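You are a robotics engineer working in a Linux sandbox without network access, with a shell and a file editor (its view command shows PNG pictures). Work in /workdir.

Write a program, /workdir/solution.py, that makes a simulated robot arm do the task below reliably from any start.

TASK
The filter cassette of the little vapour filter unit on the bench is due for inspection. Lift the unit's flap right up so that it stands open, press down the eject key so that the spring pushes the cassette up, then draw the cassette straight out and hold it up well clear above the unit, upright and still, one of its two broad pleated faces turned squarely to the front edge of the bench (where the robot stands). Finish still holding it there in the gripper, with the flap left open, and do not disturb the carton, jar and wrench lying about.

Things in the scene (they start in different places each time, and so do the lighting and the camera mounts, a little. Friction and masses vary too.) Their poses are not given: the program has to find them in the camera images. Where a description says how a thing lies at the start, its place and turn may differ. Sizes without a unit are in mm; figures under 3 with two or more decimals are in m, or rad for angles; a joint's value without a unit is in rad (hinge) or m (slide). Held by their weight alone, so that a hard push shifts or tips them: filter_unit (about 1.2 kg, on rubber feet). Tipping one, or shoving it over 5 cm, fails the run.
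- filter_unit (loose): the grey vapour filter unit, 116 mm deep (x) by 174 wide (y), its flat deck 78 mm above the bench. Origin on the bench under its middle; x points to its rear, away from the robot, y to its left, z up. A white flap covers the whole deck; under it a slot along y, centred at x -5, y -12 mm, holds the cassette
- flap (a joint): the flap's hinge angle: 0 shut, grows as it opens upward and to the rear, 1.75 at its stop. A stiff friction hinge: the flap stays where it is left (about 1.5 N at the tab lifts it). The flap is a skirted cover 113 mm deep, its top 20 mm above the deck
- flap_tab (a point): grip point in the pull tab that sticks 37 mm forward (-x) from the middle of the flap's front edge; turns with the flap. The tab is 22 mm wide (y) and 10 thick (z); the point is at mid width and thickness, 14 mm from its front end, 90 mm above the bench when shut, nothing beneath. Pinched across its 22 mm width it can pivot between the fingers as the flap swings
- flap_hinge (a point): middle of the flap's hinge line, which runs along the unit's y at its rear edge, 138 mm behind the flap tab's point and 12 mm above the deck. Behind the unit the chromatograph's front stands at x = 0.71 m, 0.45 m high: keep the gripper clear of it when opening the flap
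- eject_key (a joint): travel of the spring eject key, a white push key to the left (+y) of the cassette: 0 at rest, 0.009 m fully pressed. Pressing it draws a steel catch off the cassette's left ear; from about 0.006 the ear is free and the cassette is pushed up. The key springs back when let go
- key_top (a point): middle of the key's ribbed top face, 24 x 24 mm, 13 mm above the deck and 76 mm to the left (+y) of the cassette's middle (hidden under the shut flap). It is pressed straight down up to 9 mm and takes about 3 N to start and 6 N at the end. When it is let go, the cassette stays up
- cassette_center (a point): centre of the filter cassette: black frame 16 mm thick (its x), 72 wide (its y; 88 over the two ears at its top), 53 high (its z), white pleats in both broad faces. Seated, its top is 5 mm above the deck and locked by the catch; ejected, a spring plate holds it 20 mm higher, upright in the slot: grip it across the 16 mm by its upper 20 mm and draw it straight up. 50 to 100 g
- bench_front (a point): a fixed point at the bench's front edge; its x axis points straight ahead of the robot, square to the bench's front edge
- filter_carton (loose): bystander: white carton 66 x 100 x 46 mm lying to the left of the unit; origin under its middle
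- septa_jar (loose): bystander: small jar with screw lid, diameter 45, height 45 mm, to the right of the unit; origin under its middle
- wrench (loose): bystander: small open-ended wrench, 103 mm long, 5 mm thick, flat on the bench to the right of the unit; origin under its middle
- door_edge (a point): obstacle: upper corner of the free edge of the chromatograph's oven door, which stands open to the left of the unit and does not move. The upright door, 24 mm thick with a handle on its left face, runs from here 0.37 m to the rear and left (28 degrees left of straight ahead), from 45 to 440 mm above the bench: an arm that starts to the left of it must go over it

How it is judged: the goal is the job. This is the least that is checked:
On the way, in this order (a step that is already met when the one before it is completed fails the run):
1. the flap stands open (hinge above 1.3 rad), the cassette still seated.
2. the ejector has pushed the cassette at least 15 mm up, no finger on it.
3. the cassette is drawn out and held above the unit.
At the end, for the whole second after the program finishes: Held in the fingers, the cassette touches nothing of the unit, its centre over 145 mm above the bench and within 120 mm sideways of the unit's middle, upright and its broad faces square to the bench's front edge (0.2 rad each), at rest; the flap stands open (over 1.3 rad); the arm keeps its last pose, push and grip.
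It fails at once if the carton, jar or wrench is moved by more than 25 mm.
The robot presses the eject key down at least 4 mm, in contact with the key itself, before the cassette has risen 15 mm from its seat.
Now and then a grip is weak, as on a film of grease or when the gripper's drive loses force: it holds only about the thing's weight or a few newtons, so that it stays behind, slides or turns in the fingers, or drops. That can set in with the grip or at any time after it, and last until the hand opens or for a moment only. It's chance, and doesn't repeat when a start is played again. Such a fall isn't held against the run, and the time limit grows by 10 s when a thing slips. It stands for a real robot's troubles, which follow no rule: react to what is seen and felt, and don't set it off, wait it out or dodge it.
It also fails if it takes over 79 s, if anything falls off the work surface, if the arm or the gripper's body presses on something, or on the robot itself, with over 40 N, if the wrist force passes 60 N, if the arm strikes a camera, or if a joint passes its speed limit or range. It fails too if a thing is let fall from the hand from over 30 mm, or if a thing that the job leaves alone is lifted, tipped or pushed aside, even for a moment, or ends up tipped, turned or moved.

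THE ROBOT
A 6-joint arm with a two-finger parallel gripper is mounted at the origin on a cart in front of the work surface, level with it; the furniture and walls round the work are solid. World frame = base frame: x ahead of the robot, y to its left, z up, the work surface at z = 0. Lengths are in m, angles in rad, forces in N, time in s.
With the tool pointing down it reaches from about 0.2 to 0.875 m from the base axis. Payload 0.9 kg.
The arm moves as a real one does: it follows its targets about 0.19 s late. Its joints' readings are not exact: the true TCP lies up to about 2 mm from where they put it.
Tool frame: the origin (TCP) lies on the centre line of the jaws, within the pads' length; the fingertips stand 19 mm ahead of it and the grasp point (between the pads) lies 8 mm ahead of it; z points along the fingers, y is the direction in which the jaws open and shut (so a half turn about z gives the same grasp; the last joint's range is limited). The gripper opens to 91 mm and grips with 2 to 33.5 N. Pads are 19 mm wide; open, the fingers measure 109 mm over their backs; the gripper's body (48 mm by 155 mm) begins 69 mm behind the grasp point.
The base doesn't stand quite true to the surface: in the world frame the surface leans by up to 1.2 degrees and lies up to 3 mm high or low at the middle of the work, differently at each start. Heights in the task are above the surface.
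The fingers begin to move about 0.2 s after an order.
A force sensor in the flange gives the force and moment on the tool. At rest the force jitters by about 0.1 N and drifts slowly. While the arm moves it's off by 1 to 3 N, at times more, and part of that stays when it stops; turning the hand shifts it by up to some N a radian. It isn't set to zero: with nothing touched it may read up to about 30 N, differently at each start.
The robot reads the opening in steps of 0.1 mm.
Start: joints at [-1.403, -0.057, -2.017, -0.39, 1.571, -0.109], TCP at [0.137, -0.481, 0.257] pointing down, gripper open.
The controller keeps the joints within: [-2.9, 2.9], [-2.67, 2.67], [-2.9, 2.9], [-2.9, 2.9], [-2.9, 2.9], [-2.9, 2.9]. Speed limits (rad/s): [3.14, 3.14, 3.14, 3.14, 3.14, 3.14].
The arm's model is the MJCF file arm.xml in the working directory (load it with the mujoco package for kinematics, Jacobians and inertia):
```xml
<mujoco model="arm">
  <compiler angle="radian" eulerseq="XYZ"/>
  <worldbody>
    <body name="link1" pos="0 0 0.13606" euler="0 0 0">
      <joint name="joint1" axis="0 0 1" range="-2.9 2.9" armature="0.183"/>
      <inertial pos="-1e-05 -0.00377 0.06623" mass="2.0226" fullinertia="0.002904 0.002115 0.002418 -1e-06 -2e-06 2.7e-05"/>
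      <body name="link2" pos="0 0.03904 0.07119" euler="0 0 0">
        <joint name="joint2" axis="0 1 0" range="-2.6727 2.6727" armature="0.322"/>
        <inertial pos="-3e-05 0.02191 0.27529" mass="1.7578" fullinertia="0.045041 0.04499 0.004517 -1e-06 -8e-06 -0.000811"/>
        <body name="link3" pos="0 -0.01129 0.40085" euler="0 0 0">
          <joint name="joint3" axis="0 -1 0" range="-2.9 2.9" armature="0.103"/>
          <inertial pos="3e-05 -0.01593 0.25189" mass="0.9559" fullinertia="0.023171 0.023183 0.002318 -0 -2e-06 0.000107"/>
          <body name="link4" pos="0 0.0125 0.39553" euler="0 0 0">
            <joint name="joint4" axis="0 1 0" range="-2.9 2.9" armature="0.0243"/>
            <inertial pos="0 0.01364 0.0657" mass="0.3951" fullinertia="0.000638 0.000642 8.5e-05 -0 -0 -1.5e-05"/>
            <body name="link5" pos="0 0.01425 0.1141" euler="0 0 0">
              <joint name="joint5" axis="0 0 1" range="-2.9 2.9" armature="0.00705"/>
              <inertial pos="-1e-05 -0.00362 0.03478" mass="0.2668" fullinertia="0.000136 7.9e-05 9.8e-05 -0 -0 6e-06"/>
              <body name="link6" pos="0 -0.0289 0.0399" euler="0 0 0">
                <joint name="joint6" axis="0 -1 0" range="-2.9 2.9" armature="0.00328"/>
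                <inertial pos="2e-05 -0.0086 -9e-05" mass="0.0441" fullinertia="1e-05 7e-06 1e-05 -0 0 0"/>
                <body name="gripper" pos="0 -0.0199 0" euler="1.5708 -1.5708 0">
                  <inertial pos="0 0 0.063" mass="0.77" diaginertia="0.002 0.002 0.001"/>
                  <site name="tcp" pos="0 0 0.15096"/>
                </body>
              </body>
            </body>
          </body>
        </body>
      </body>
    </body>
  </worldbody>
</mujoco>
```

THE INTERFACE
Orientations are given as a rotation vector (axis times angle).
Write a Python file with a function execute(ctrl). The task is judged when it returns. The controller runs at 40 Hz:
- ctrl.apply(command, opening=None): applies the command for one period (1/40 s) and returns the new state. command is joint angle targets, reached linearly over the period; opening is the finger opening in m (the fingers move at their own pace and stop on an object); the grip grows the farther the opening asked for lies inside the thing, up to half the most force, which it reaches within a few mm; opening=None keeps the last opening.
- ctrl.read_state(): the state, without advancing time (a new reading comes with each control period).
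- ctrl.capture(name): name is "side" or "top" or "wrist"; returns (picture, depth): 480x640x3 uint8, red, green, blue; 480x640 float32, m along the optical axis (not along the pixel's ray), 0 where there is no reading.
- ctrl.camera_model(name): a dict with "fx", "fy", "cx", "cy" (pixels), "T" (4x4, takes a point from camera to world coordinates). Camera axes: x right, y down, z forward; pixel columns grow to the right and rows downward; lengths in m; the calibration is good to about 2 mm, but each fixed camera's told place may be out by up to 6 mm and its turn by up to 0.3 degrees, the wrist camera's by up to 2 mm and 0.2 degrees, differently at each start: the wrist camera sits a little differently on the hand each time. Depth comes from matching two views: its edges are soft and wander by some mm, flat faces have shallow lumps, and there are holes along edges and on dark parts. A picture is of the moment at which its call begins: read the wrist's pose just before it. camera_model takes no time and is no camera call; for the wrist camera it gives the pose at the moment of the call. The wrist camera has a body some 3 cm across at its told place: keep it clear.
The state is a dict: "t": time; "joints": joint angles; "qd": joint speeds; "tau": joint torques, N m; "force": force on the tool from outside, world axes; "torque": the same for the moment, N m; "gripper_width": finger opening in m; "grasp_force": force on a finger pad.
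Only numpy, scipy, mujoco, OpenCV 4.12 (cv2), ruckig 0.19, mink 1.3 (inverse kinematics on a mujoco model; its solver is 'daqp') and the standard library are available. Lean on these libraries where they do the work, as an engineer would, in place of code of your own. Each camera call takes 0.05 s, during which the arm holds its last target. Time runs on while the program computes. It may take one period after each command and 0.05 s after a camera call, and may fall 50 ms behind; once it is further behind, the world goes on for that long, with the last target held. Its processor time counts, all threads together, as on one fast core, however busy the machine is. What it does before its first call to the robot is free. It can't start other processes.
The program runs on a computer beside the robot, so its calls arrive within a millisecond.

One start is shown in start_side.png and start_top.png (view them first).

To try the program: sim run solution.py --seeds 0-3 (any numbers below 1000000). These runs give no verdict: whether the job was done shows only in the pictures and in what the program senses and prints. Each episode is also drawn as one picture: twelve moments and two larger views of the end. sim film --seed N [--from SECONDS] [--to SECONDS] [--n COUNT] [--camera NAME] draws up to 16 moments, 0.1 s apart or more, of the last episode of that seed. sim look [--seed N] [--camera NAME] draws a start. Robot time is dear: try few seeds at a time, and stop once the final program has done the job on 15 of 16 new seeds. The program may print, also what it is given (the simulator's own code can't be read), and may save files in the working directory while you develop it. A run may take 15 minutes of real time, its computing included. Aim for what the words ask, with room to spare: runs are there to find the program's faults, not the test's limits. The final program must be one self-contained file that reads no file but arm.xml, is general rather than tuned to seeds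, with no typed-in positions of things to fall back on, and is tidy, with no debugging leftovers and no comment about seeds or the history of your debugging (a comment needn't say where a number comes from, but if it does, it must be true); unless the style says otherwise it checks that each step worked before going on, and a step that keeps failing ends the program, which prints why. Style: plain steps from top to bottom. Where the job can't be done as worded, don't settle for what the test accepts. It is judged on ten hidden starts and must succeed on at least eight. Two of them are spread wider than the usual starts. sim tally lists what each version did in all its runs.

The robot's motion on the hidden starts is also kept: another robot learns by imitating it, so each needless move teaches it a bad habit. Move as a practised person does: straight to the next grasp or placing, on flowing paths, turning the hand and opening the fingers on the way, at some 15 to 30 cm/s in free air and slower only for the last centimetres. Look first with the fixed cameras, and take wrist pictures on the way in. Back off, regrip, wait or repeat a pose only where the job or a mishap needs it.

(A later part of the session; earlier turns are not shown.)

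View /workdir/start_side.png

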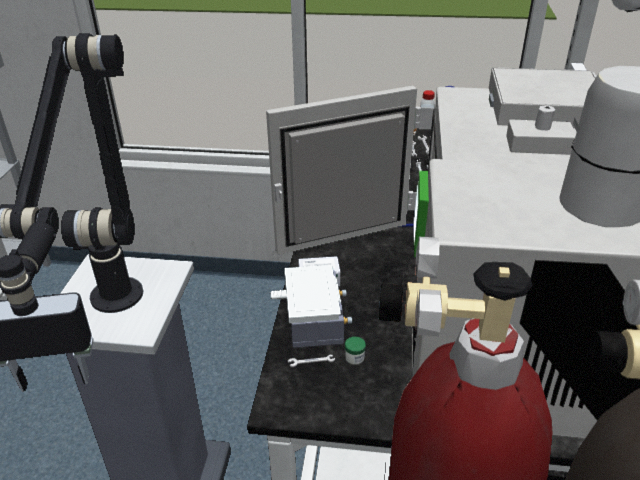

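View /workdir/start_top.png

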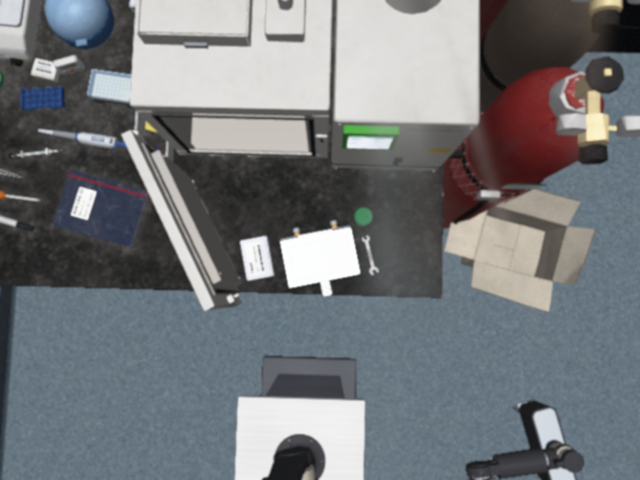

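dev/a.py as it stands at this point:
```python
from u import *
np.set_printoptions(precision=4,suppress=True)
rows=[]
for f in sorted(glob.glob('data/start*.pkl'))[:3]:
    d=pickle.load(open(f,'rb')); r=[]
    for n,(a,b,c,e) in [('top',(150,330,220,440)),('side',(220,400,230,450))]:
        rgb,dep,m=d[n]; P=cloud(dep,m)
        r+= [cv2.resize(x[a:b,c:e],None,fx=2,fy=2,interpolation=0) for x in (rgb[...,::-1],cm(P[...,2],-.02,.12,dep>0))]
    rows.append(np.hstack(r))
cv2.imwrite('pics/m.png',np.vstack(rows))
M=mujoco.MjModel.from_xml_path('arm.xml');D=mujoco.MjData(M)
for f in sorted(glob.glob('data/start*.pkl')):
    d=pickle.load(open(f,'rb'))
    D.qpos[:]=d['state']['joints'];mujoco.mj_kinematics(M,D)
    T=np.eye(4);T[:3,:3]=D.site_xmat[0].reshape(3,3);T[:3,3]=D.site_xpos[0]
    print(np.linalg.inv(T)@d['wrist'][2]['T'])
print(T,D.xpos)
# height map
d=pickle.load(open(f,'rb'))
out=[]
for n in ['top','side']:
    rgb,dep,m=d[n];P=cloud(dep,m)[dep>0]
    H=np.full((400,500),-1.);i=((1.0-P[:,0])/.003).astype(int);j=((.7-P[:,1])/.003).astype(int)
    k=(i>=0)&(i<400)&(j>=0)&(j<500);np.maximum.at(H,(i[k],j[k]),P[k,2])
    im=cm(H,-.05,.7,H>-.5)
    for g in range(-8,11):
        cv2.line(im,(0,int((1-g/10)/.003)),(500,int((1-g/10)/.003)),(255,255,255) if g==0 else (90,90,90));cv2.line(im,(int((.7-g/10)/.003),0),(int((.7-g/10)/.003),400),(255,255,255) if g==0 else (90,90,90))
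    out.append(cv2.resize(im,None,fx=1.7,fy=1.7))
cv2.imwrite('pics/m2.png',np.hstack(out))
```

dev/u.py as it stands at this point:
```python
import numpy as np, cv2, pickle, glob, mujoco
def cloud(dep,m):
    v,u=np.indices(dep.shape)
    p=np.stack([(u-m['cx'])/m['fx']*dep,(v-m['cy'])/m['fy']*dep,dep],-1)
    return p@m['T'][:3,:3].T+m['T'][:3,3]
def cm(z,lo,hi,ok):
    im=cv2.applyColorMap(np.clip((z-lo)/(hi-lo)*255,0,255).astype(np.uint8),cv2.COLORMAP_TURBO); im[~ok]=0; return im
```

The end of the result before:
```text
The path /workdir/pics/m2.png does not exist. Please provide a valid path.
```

```bash
cd /workdir; python dev/a.py
```

View /workdir/pics/m.png

View /workdir/pics/m2.png

```text
[[ 0.0012 -0.9614 -0.2752  0.073 ]
 [ 1.      0.0009  0.0013 -0.0196]
 [-0.001  -0.2752  0.9614 -0.1302]
 [ 0.      0.      0.      1.    ]]
[[ 0.0012 -0.9614 -0.2752  0.073 ]
 [ 1.      0.0009  0.0013 -0.0196]
 [-0.0009 -0.2752  0.9614 -0.1302]
 [ 0.      0.      0.      1.    ]]
[[ 0.0012 -0.9614 -0.2752  0.073 ]
 [ 1.      0.0009  0.0013 -0.0196]
 [-0.001  -0.2752  0.9614 -0.1303]
 [ 0.      0.      0.      1.    ]]
[[ 0.0012 -0.9614 -0.2751  0.073 ]
 [ 1.      0.0009  0.0013 -0.0196]
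 [-0.001  -0.2751  0.9614 -0.1303]
 [ 0.      0.      0.      1.    ]]
[[ 0.2718 -0.9624 -0.0043  0.1352]
 [-0.9623 -0.2718  0.0068 -0.4799]
 [-0.0077  0.0023 -1.      0.2546]
 [ 0.      0.      0.      1.    ]] [[ 0.      0.      0.    ]
 [ 0.      0.      0.1361]
 [ 0.0385  0.0065  0.2072]
 [ 0.0237  0.0263  0.6075]
 [ 0.0965 -0.3318  0.4555]
 [ 0.1294 -0.442   0.4547]
 [ 0.1359 -0.4811  0.4255]
 [ 0.1358 -0.481   0.4056]]
```

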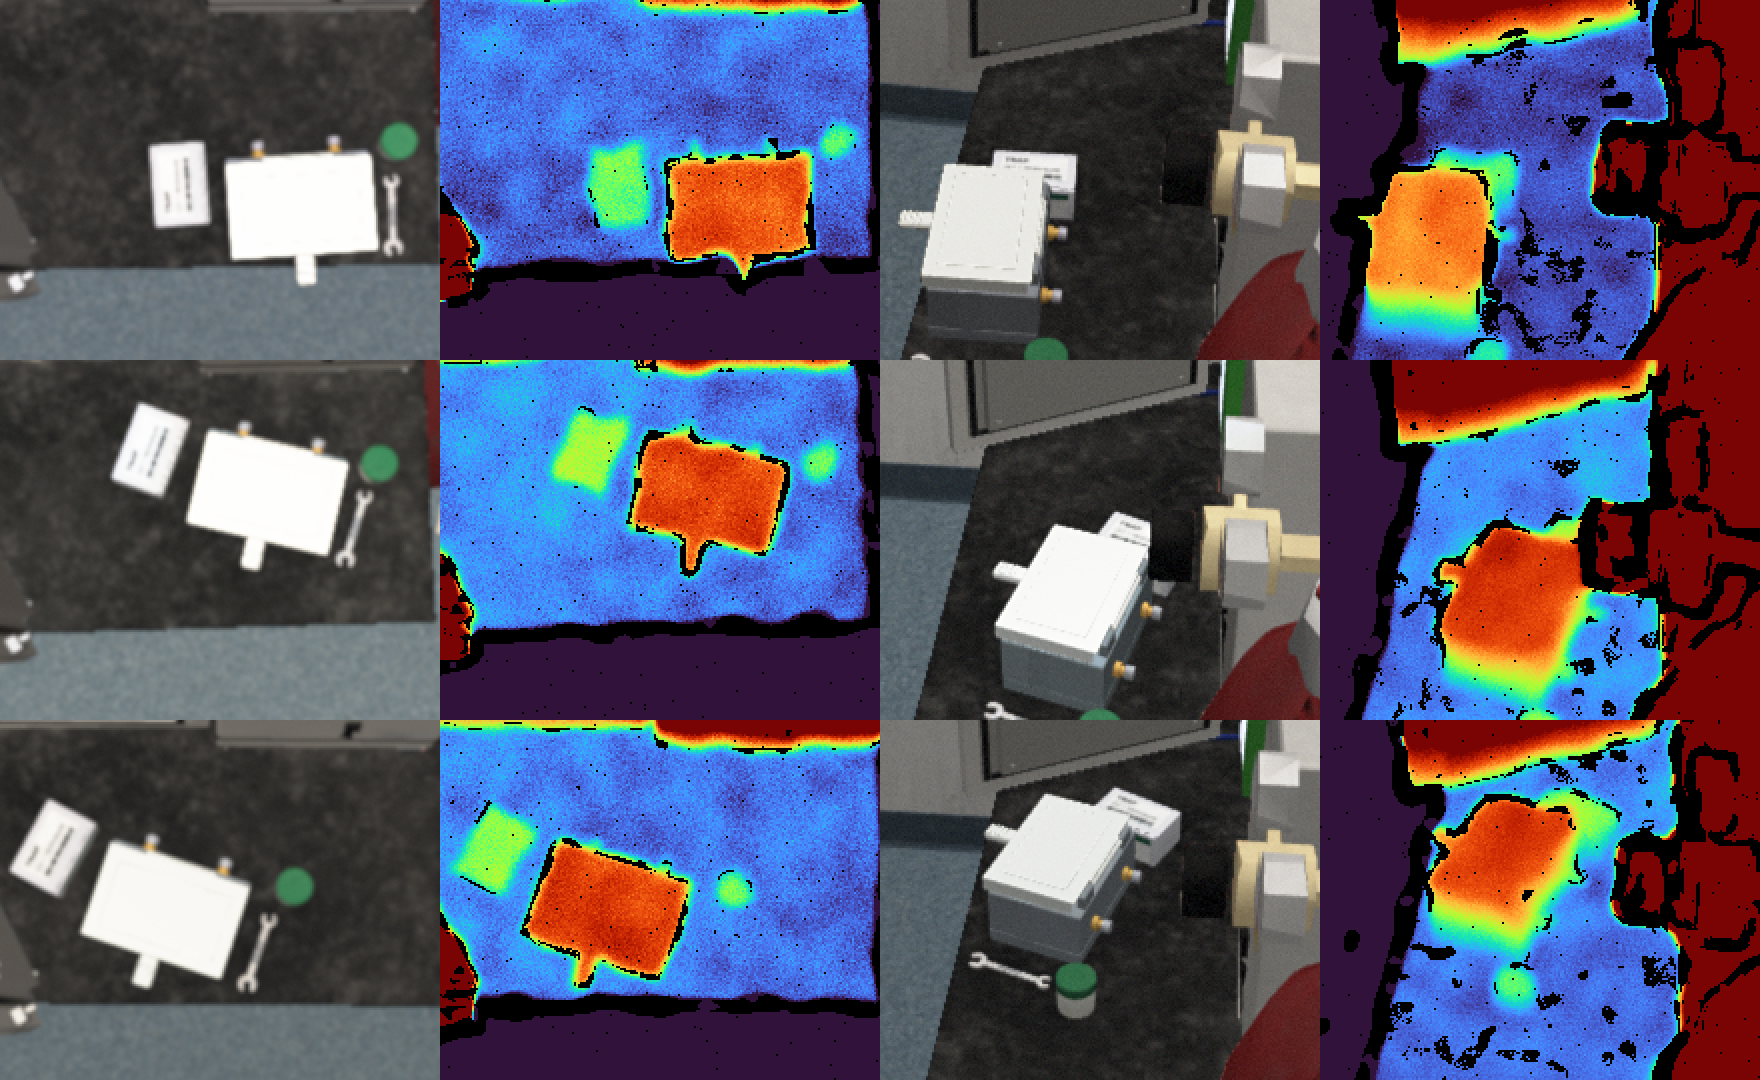

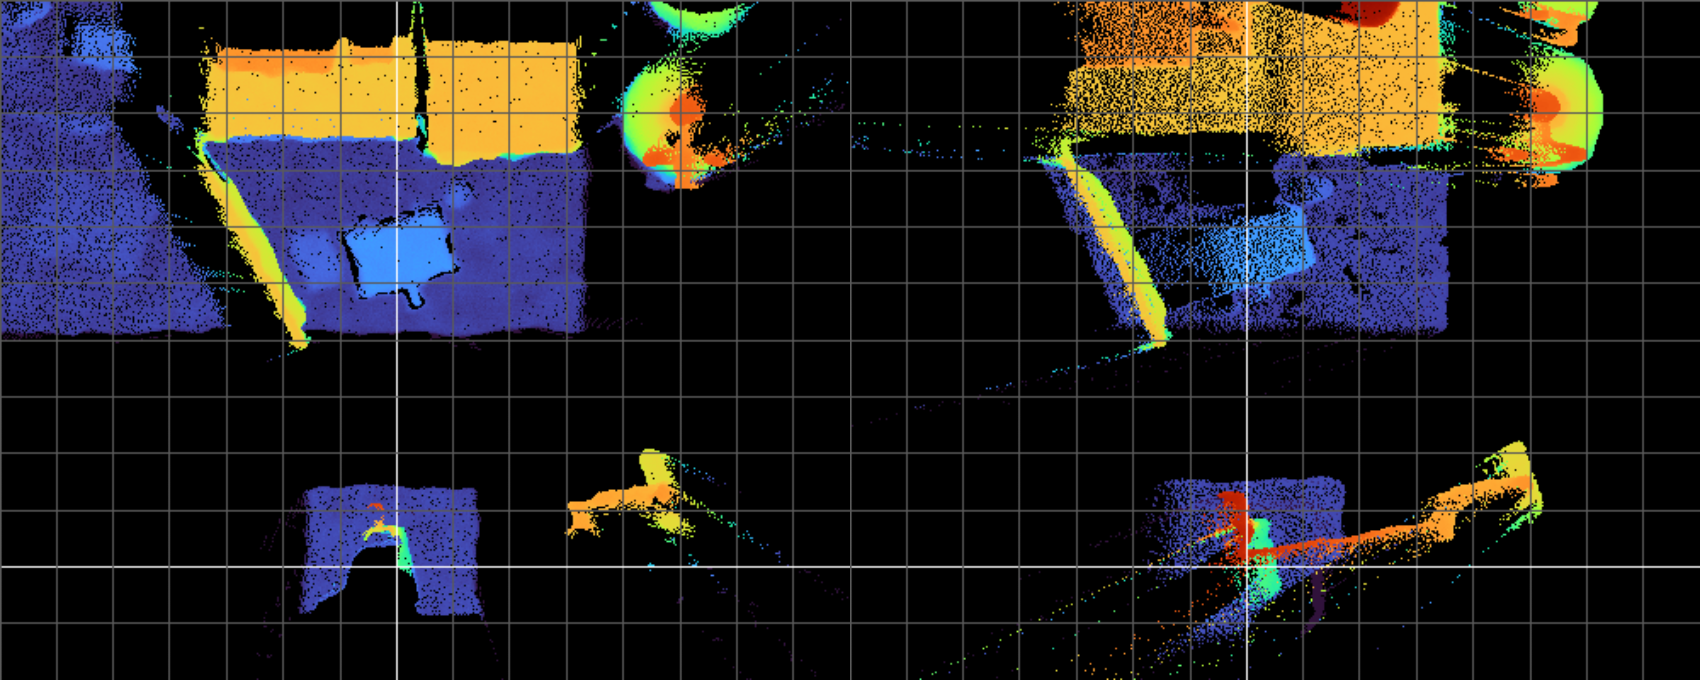

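```bash
cd /workdir; cat > dev/ex1.py <<'E'
import numpy as np, cv2, pickle, mujoco
from scipy.spatial.transform import Rotation as Rot, Slerp
M=mujoco.MjModel.from_xml_path('arm.xml');D=mujoco.MjData(M)
def fk(q):
    D.qpos[:]=q;mujoco.mj_kinematics(M,D);return D.site_xpos[0].copy(),D.site_xmat[0].reshape(3,3).copy()
def ik(p,R,q):
    q=q.copy();J=np.zeros((6,6))
    for _ in range(30):
        a,B=fk(q);mujoco.mj_comPos(M,D);mujoco.mj_jacSite(M,D,J[:3],J[3:],0)
        e=np.r_[p-a,Rot.from_matrix(R@B.T).as_rotvec()]
        if abs(e).max()<1e-6:break
        q+=np.linalg.solve(J.T@J+1e-5*np.eye(6),J.T@e)
    return q
def cloud(dep,m):
    v,u=np.indices(dep.shape)
    p=np.stack([(u-m['cx'])/m['fx']*dep,(v-m['cy'])/m['fy']*dep,dep],-1)
    return p@m['T'][:3,:3].T+m['T'][:3,3]
def execute(ctrl):
    log=[];shots=[]
    def shot(names):
        for n in names:
            s=ctrl.read_state();m=ctrl.camera_model(n);rgb,dep=ctrl.capture(n);shots.append((n,rgb,dep,m,s))
    shot(['top','wrist'])
    _,rgb,dep,m,_=shots[0];P=cloud(dep,m)
    k=((dep>0)&(P[...,2]>.075)&(P[...,2]<.125)&(P[...,0]>.35)&(P[...,0]<.68)&(abs(P[...,1]+.1)<.25)).astype(np.uint8)
    k=cv2.morphologyEx(cv2.morphologyEx(k,cv2.MORPH_CLOSE,np.ones((3,3))),cv2.MORPH_OPEN,np.ones((13,13)))
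    pts=P[(k>0)&(dep>0)];c=pts.mean(0);w,V=np.linalg.eigh(np.cov(pts[:,:2].T));ax=V[:,0]*np.sign(V[0,0]);yaw=np.arctan2(ax[1],ax[0]);print(c,yaw)
    U=Rot.from_euler('z',yaw).as_matrix();c[2]=0
    q=ctrl.read_state()['joints'].copy()
    def ori(tilt,spin=0):return U@Rot.from_euler('y',-tilt).as_matrix()@Rot.from_euler('z',spin).as_matrix()@np.diag([1,-1,-1.])
    def go(p,R,T,op=None,joint=False):
        nonlocal q
        p0,R0=fk(q);sl=Slerp([0,1],Rot.from_matrix([R0,R]));n=int(T*40)
        for i in range(1,n+21):
            s=min(i/n,1);s=s**3*(10-15*s+6*s*s)
            q=ik(p0+s*(p-p0),sl(s).as_matrix(),q);st=ctrl.apply(q,op);log.append((q.copy(),st))
    shot(['side'])
    go(c+U@[-.11,0,.22],ori(.2),2.5,.05);shot(['wrist','side','top'])
    go(c+U@[-.09,0,.16],ori(.2),.8);shot(['wrist'])
    go(c+U@[-.083,0,.125],ori(.2),.8,0.);shot(['wrist'])
    go(c+U@[-.03,0,.2],ori(.0,-np.pi/2),1.5,.04);shot(['wrist','side','top'])
    pickle.dump((shots,log,c,yaw),open('/workdir/data/ex1.pkl','wb'))
E
sim run dev/ex1.py --seeds 1; cat > dev/b.py <<'E'
from u import *
shots,log,c,yaw=pickle.load(open('data/ex1.pkl','rb'))
w=[s for s in shots if s[0]=='wrist'][1:]
rows=[np.hstack([s[1][...,::-1],cm(cloud(s[2],s[3])[...,2],.07,.12,s[2]>0)]) for s in w]
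cv2.imwrite('pics/m.png',np.hstack([np.vstack(rows[:2]),np.vstack(rows[2:])]))
E
python dev/b.py; ls pics
```

View /workdir/pics/m.png

```text
seed 1: ran (9.45 s)
  peaks (forces smoothed over 0.04 s; joint_speed as a share of its limit): {'wrist_N': 0.58, 'joint_speed': 0.63}
  printed:
    [ 0.54856032 -0.00885095  0.09149977] 0.30160979856393527
seed 1 drawn, picture: /workdir/pics/film_5_1.png
1 run
film_5_1.png
look_1.png
look_2.png
look_3.png
look_4.png
look_5.png
look_6.png
look_7.png
m.png
m2.png
```

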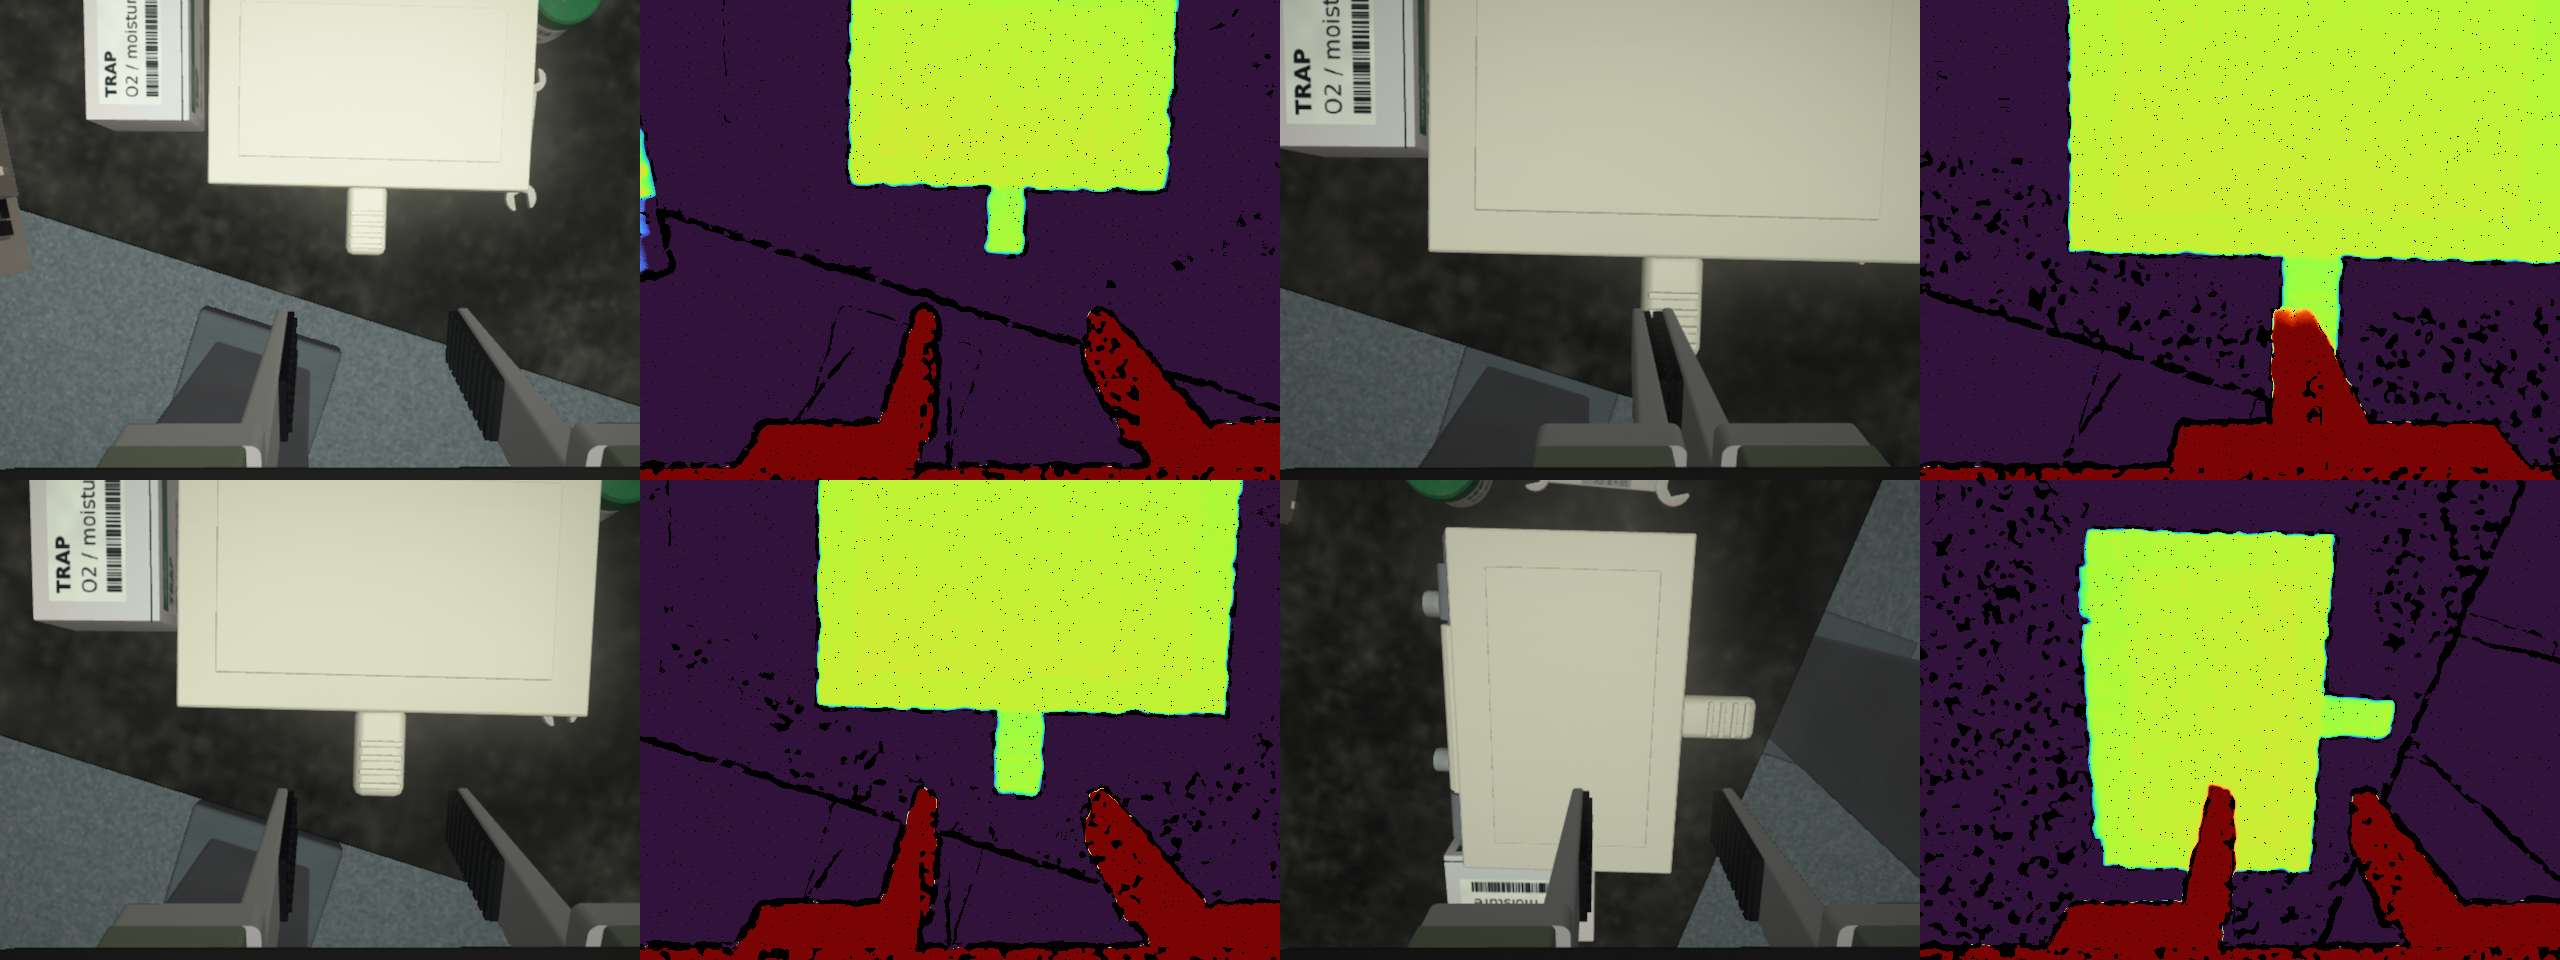

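```bash
cd /workdir; cat > dev/c.py <<'E'
from u import *
from ex1 import fk
np.set_printoptions(precision=4,suppress=True,linewidth=150)
shots,log,c,yaw=pickle.load(open('data/ex1.pkl','rb'))
w=[s for s in shots if s[0]=='wrist']
for _,rgb,dep,m,s in w[1:]:
    P=cloud(dep,m);k=(dep>0)&(abs(P[...,2]-.095)<.008)
    k=cv2.morphologyEx(k.astype(np.uint8),cv2.MORPH_CLOSE,np.ones((3,3)))
    n,l,st,_=cv2.connectedComponentsWithStats(k);k=(l==1+st[1:,4].argmax()).astype(np.uint8)
    core=(cv2.erode(k,np.ones((61,61)))>0)&(dep>0);A=np.c_[P[core][:,:2]-c[:2],np.ones(core.sum())];pl=np.linalg.lstsq(A,P[core][:,2],rcond=None)[0];print('plane',pl,np.std(A@pl-P[core][:,2]))
    op=(cv2.morphologyEx(k,cv2.MORPH_OPEN,np.ones((71,71)))>0)&(dep>0)
    print(cv2.minAreaRect((P[op][:,:2]*1000).astype(np.float32)))
    t=(cv2.morphologyEx((k>0).astype(np.uint8)*(~cv2.morphologyEx(k,cv2.MORPH_OPEN,np.ones((71,71))).astype(bool)),cv2.MORPH_OPEN,np.ones((15,15)))>0)&(dep>0)
    if t.any():print(' tab',cv2.minAreaRect((P[t][:,:2]*1000).astype(np.float32)),np.median(P[t][:,2]))
ims=[]
for _,rgb,dep,m,s in [w[0],w[1],w[3]]:
    p,R=fk(s['joints']);Q=(cloud(dep,m)[(dep>0)&(dep<.19)]-p)@R*1000
    r=[]
    for a in (1,0):
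        im=np.zeros((600,800,3),np.uint8)
        for g in range(-100,101,10):
            cv2.line(im,(400+4*g,0),(400+4*g,600),(60,60,60) if g else (0,0,255));cv2.line(im,(0,450+4*g),(800,450+4*g),(60,60,60) if g else (0,0,255))
        i=(450+4*Q[:,2]).astype(int);j=(400+4*Q[:,a]).astype(int);k=(i>=0)&(i<600)&(j>=0)&(j<800);im[i[k],j[k]]=255;r.append(im)
    ims.append(np.vstack(r))
cv2.imwrite('pics/m.png',np.hstack(ims[1:]))
sd=[s for s in shots if s[0] in('side','top')]
cv2.imwrite('pics/m2.png',np.vstack([np.hstack([cv2.resize(s[1][(90 if s[0]=='side' else 170):,:,::-1][:240,150:450],None,fx=3,fy=3,interpolation=cv2.INTER_CUBIC) for s in sd[i:i+2]]) for i in (2,4)]))
for q,s in log[::6]:
    print('%.2f'%s['t'],(fk(s['joints'])[0]-fk(q)[0])*1000,s['force'],s['gripper_width'],s['grasp_force'])
E
python dev/c.py
```

View /workdir/pics/m.png

View /workdir/pics/m2.png

```text
plane [-0.0189 -0.0008  0.0976] 0.0007041141582554389
((544.8336181640625, -20.616249084472656), (98.38574981689453, 176.08973693847656), 17.141695022583008)
 tab ((480.072998046875, -38.41416549682617), (36.28236770629883, 19.732650756835938), 16.259138107299805) 0.09499770188837076
plane [-0.0166 -0.0003  0.0975] 0.0006705238077124745
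((543.46826171875, -21.611785888671875), (95.39456939697266, 177.93528747558594), 16.735620498657227)
 tab ((479.6036376953125, -38.46246337890625), (37.02140426635742, 20.605440139770508), 16.774879455566406) 0.09500034759563308
plane [-0.0146  0.0015  0.0975] 0.0006817001151112182
((537.9210815429688, -20.85089111328125), (89.44676971435547, 175.18199157714844), 17.36629867553711)
 tab ((484.354736328125, -36.64516830444336), (27.964080810546875, 22.088489532470703), 15.04662036895752) 0.09489193307680246
plane [-0.0171 -0.0001  0.0977] 0.0007023371098841483
((555.8577270507812, -14.638587951660156), (120.7701644897461, 174.04405212402344), 15.6048002243042)
 tab ((482.5744934082031, -35.90091323852539), (38.506004333496094, 21.33015251159668), 12.113723754882812) 0.09505331670730915
0.17 [-0.0018  0.0005  0.0008] [  2.3351 -14.7258  -6.7161] 0.091168 0.0
0.33 [-0.9716 -1.3477  0.0971] [  2.2696 -14.3998  -6.517 ] 0.091168 0.0
0.47 [-5.0916 -6.3883 -0.3897] [  2.3622 -14.4929  -6.3588] 0.078512 0.0
0.62 [-10.7817 -14.5344   0.4316] [  2.3014 -14.2944  -6.7177] 0.056672 0.0
0.78 [-17.4282 -24.5574   1.7111] [  2.3374 -14.2169  -7.8148] 0.050288 0.0
0.93 [-24.2627 -34.9296   2.8592] [  1.8466 -14.0468  -7.145 ] 0.050064 0.0
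1.07 [-30.5006 -44.5017   3.8088] [  2.2315 -12.7996  -5.6598] 0.049951999999999996 0.0
1.23 [-35.278  -52.1812   4.5732] [  2.7049 -12.5742  -6.0145] 0.049951999999999996 0.0
1.38 [-38.1808 -57.1809   4.9729] [  4.9152 -10.4505  -5.2579] 0.049951999999999996 0.0
1.52 [-39.022  -59.0738   5.0015] [  4.6389 -10.0604  -5.3133] 0.049951999999999996 0.0
1.68 [-37.7654 -57.5634   4.7206] [ 2.6601 -8.0111 -5.4235] 0.049951999999999996 0.0
1.82 [-34.219  -51.9869   4.9151] [ 4.5056 -6.574  -3.887 ] 0.049951999999999996 0.0
1.98 [-29.7303 -44.079    4.1312] [ 3.9138 -6.0301 -4.8342] 0.049951999999999996 0.0
2.12 [-24.576  -33.7286   1.9841] [ 3.0086 -4.2029 -5.1551] 0.049951999999999996 0.0
2.27 [-17.7903 -22.8253   1.1701] [ 4.235  -4.5213 -4.3784] 0.049951999999999996 0.0
2.42 [-11.0489 -12.3525   0.3593] [ 2.8024 -4.9209 -5.3736] 0.049951999999999996 0.0
2.58 [-4.8968 -4.7402  0.1221] [ 2.6321 -3.7253 -5.3833] 0.049951999999999996 0.0
2.73 [-1.4701 -1.0894 -0.0286] [ 2.2642 -4.8343 -5.4949] 0.049951999999999996 0.0
2.88 [-0.4303 -0.3097 -0.0513] [ 2.1632 -4.1026 -5.3287] 0.049951999999999996 0.0
3.02 [-0.1401 -0.1988 -0.0331] [ 2.222  -4.7201 -4.9837] 0.049951999999999996 0.0
3.33 [-0.0305 -0.0829  0.0019] [ 1.9777 -4.2749 -5.0215] 0.049951999999999996 0.0
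3.48 [-1.1604 -0.4619  4.2596] [ 2.3844 -4.3734 -5.1041] 0.049951999999999996 0.0
3.62 [-3.3595 -1.7366 16.4626] [ 2.4421 -4.5347 -5.1051] 0.049951999999999996 0.0
3.77 [-5.8722 -2.3661 23.3339] [ 2.5123 -3.9002 -4.5952] 0.049951999999999996 0.0
3.92 [-5.085  -2.0655 20.1091] [ 1.8709 -4.3539 -5.6999] 0.049951999999999996 0.0
4.08 [-2.0971 -0.952   9.2761] [ 2.4785 -3.7499 -5.5588] 0.049951999999999996 0.0
4.22 [-0.3179 -0.2617  2.5   ] [ 2.5698 -4.3836 -5.4709] 0.049951999999999996 0.0
4.38 [ 0.1254 -0.0847  0.8186] [ 2.3756 -3.9602 -4.7937] 0.049951999999999996 0.0
4.53 [ 0.1303 -0.036   0.36  ] [ 2.5925 -4.0204 -4.9947] 0.049951999999999996 0.0
4.72 [ 0.0205 -0.0282  0.3876] [ 2.2922 -4.2966 -4.934 ] 0.049951999999999996 0.0
4.88 [-0.6942 -0.274   4.4031] [ 2.4783 -4.0969 -4.4119] 0.048944 0.0
5.03 [-1.8333 -0.6524 10.6879] [ 2.3265 -4.3571 -4.4856] 0.03024 0.0
5.17 [-2.3846 -0.797  13.0244] [ 2.1972 -4.5277 -4.6248] 0.008064 0.0
5.33 [-1.8518 -0.5553  9.132 ] [ 1.8867 -4.3882 -4.4459] 0.000448 0.0
5.47 [-0.7838 -0.1989  3.0376] [ 2.2025 -4.1941 -5.1932] 0.000448 0.0
5.62 [-0.1724 -0.1567  0.7282] [ 2.2105 -4.0412 -4.8535] 0.000448 0.0
5.78 [ 0.0198 -0.1031  0.2579] [ 1.8853 -3.9049 -4.6507] 0.000448 0.0
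5.92 [ 0.0424 -0.0448  0.131 ] [ 2.0728 -4.207  -4.9756] 0.000448 0.0
6.12 [-0.2362 -0.0825 -0.3296] [ 2.3387 -4.1784 -4.8201] 0.000448 0.0
6.28 [-2.6576 -0.7259 -3.772 ] [ 2.1715 -4.2313 -4.6051] 0.006496 0.0
6.42 [-6.2648 -2.2905 -9.3547] [ 3.5277 -3.8528 -5.0492] 0.027552 0.0
6.58 [ -9.3368  -3.2818 -14.1965] [ 2.1811 -4.9886 -5.0749] 0.039312 0.0
6.72 [-11.4297  -4.0462 -17.7563] [ 3.5787 -8.0791 -5.0246] 0.039984 0.0
6.88 [-11.9417  -4.2985 -19.0316] [ 5.0904 -8.6881 -5.8756] 0.039984 0.0
7.03 [-10.7635  -3.3375 -17.6826] [  3.8538 -10.6211  -5.8967] 0.039984 0.0
7.17 [ -8.0703  -0.8429 -13.1408] [  3.1216 -11.7179  -6.6047] 0.039984 0.0
7.33 [-4.9668 -0.0688 -7.8409] [  2.8541 -14.1879  -6.3099] 0.039984 0.0
7.47 [-2.264   0.811  -3.5114] [  2.8207 -14.0548  -5.7979] 0.039984 0.0
7.62 [-1.0727  0.8114 -1.5174] [  2.52   -13.9575  -7.1068] 0.039984 0.0
7.78 [-0.566  -0.1332 -0.6585] [  2.6946 -14.1358  -6.3988] 0.039984 0.0
7.92 [-0.2665 -0.231  -0.2817] [  2.3025 -14.3876  -6.6674] 0.039984 0.0
```

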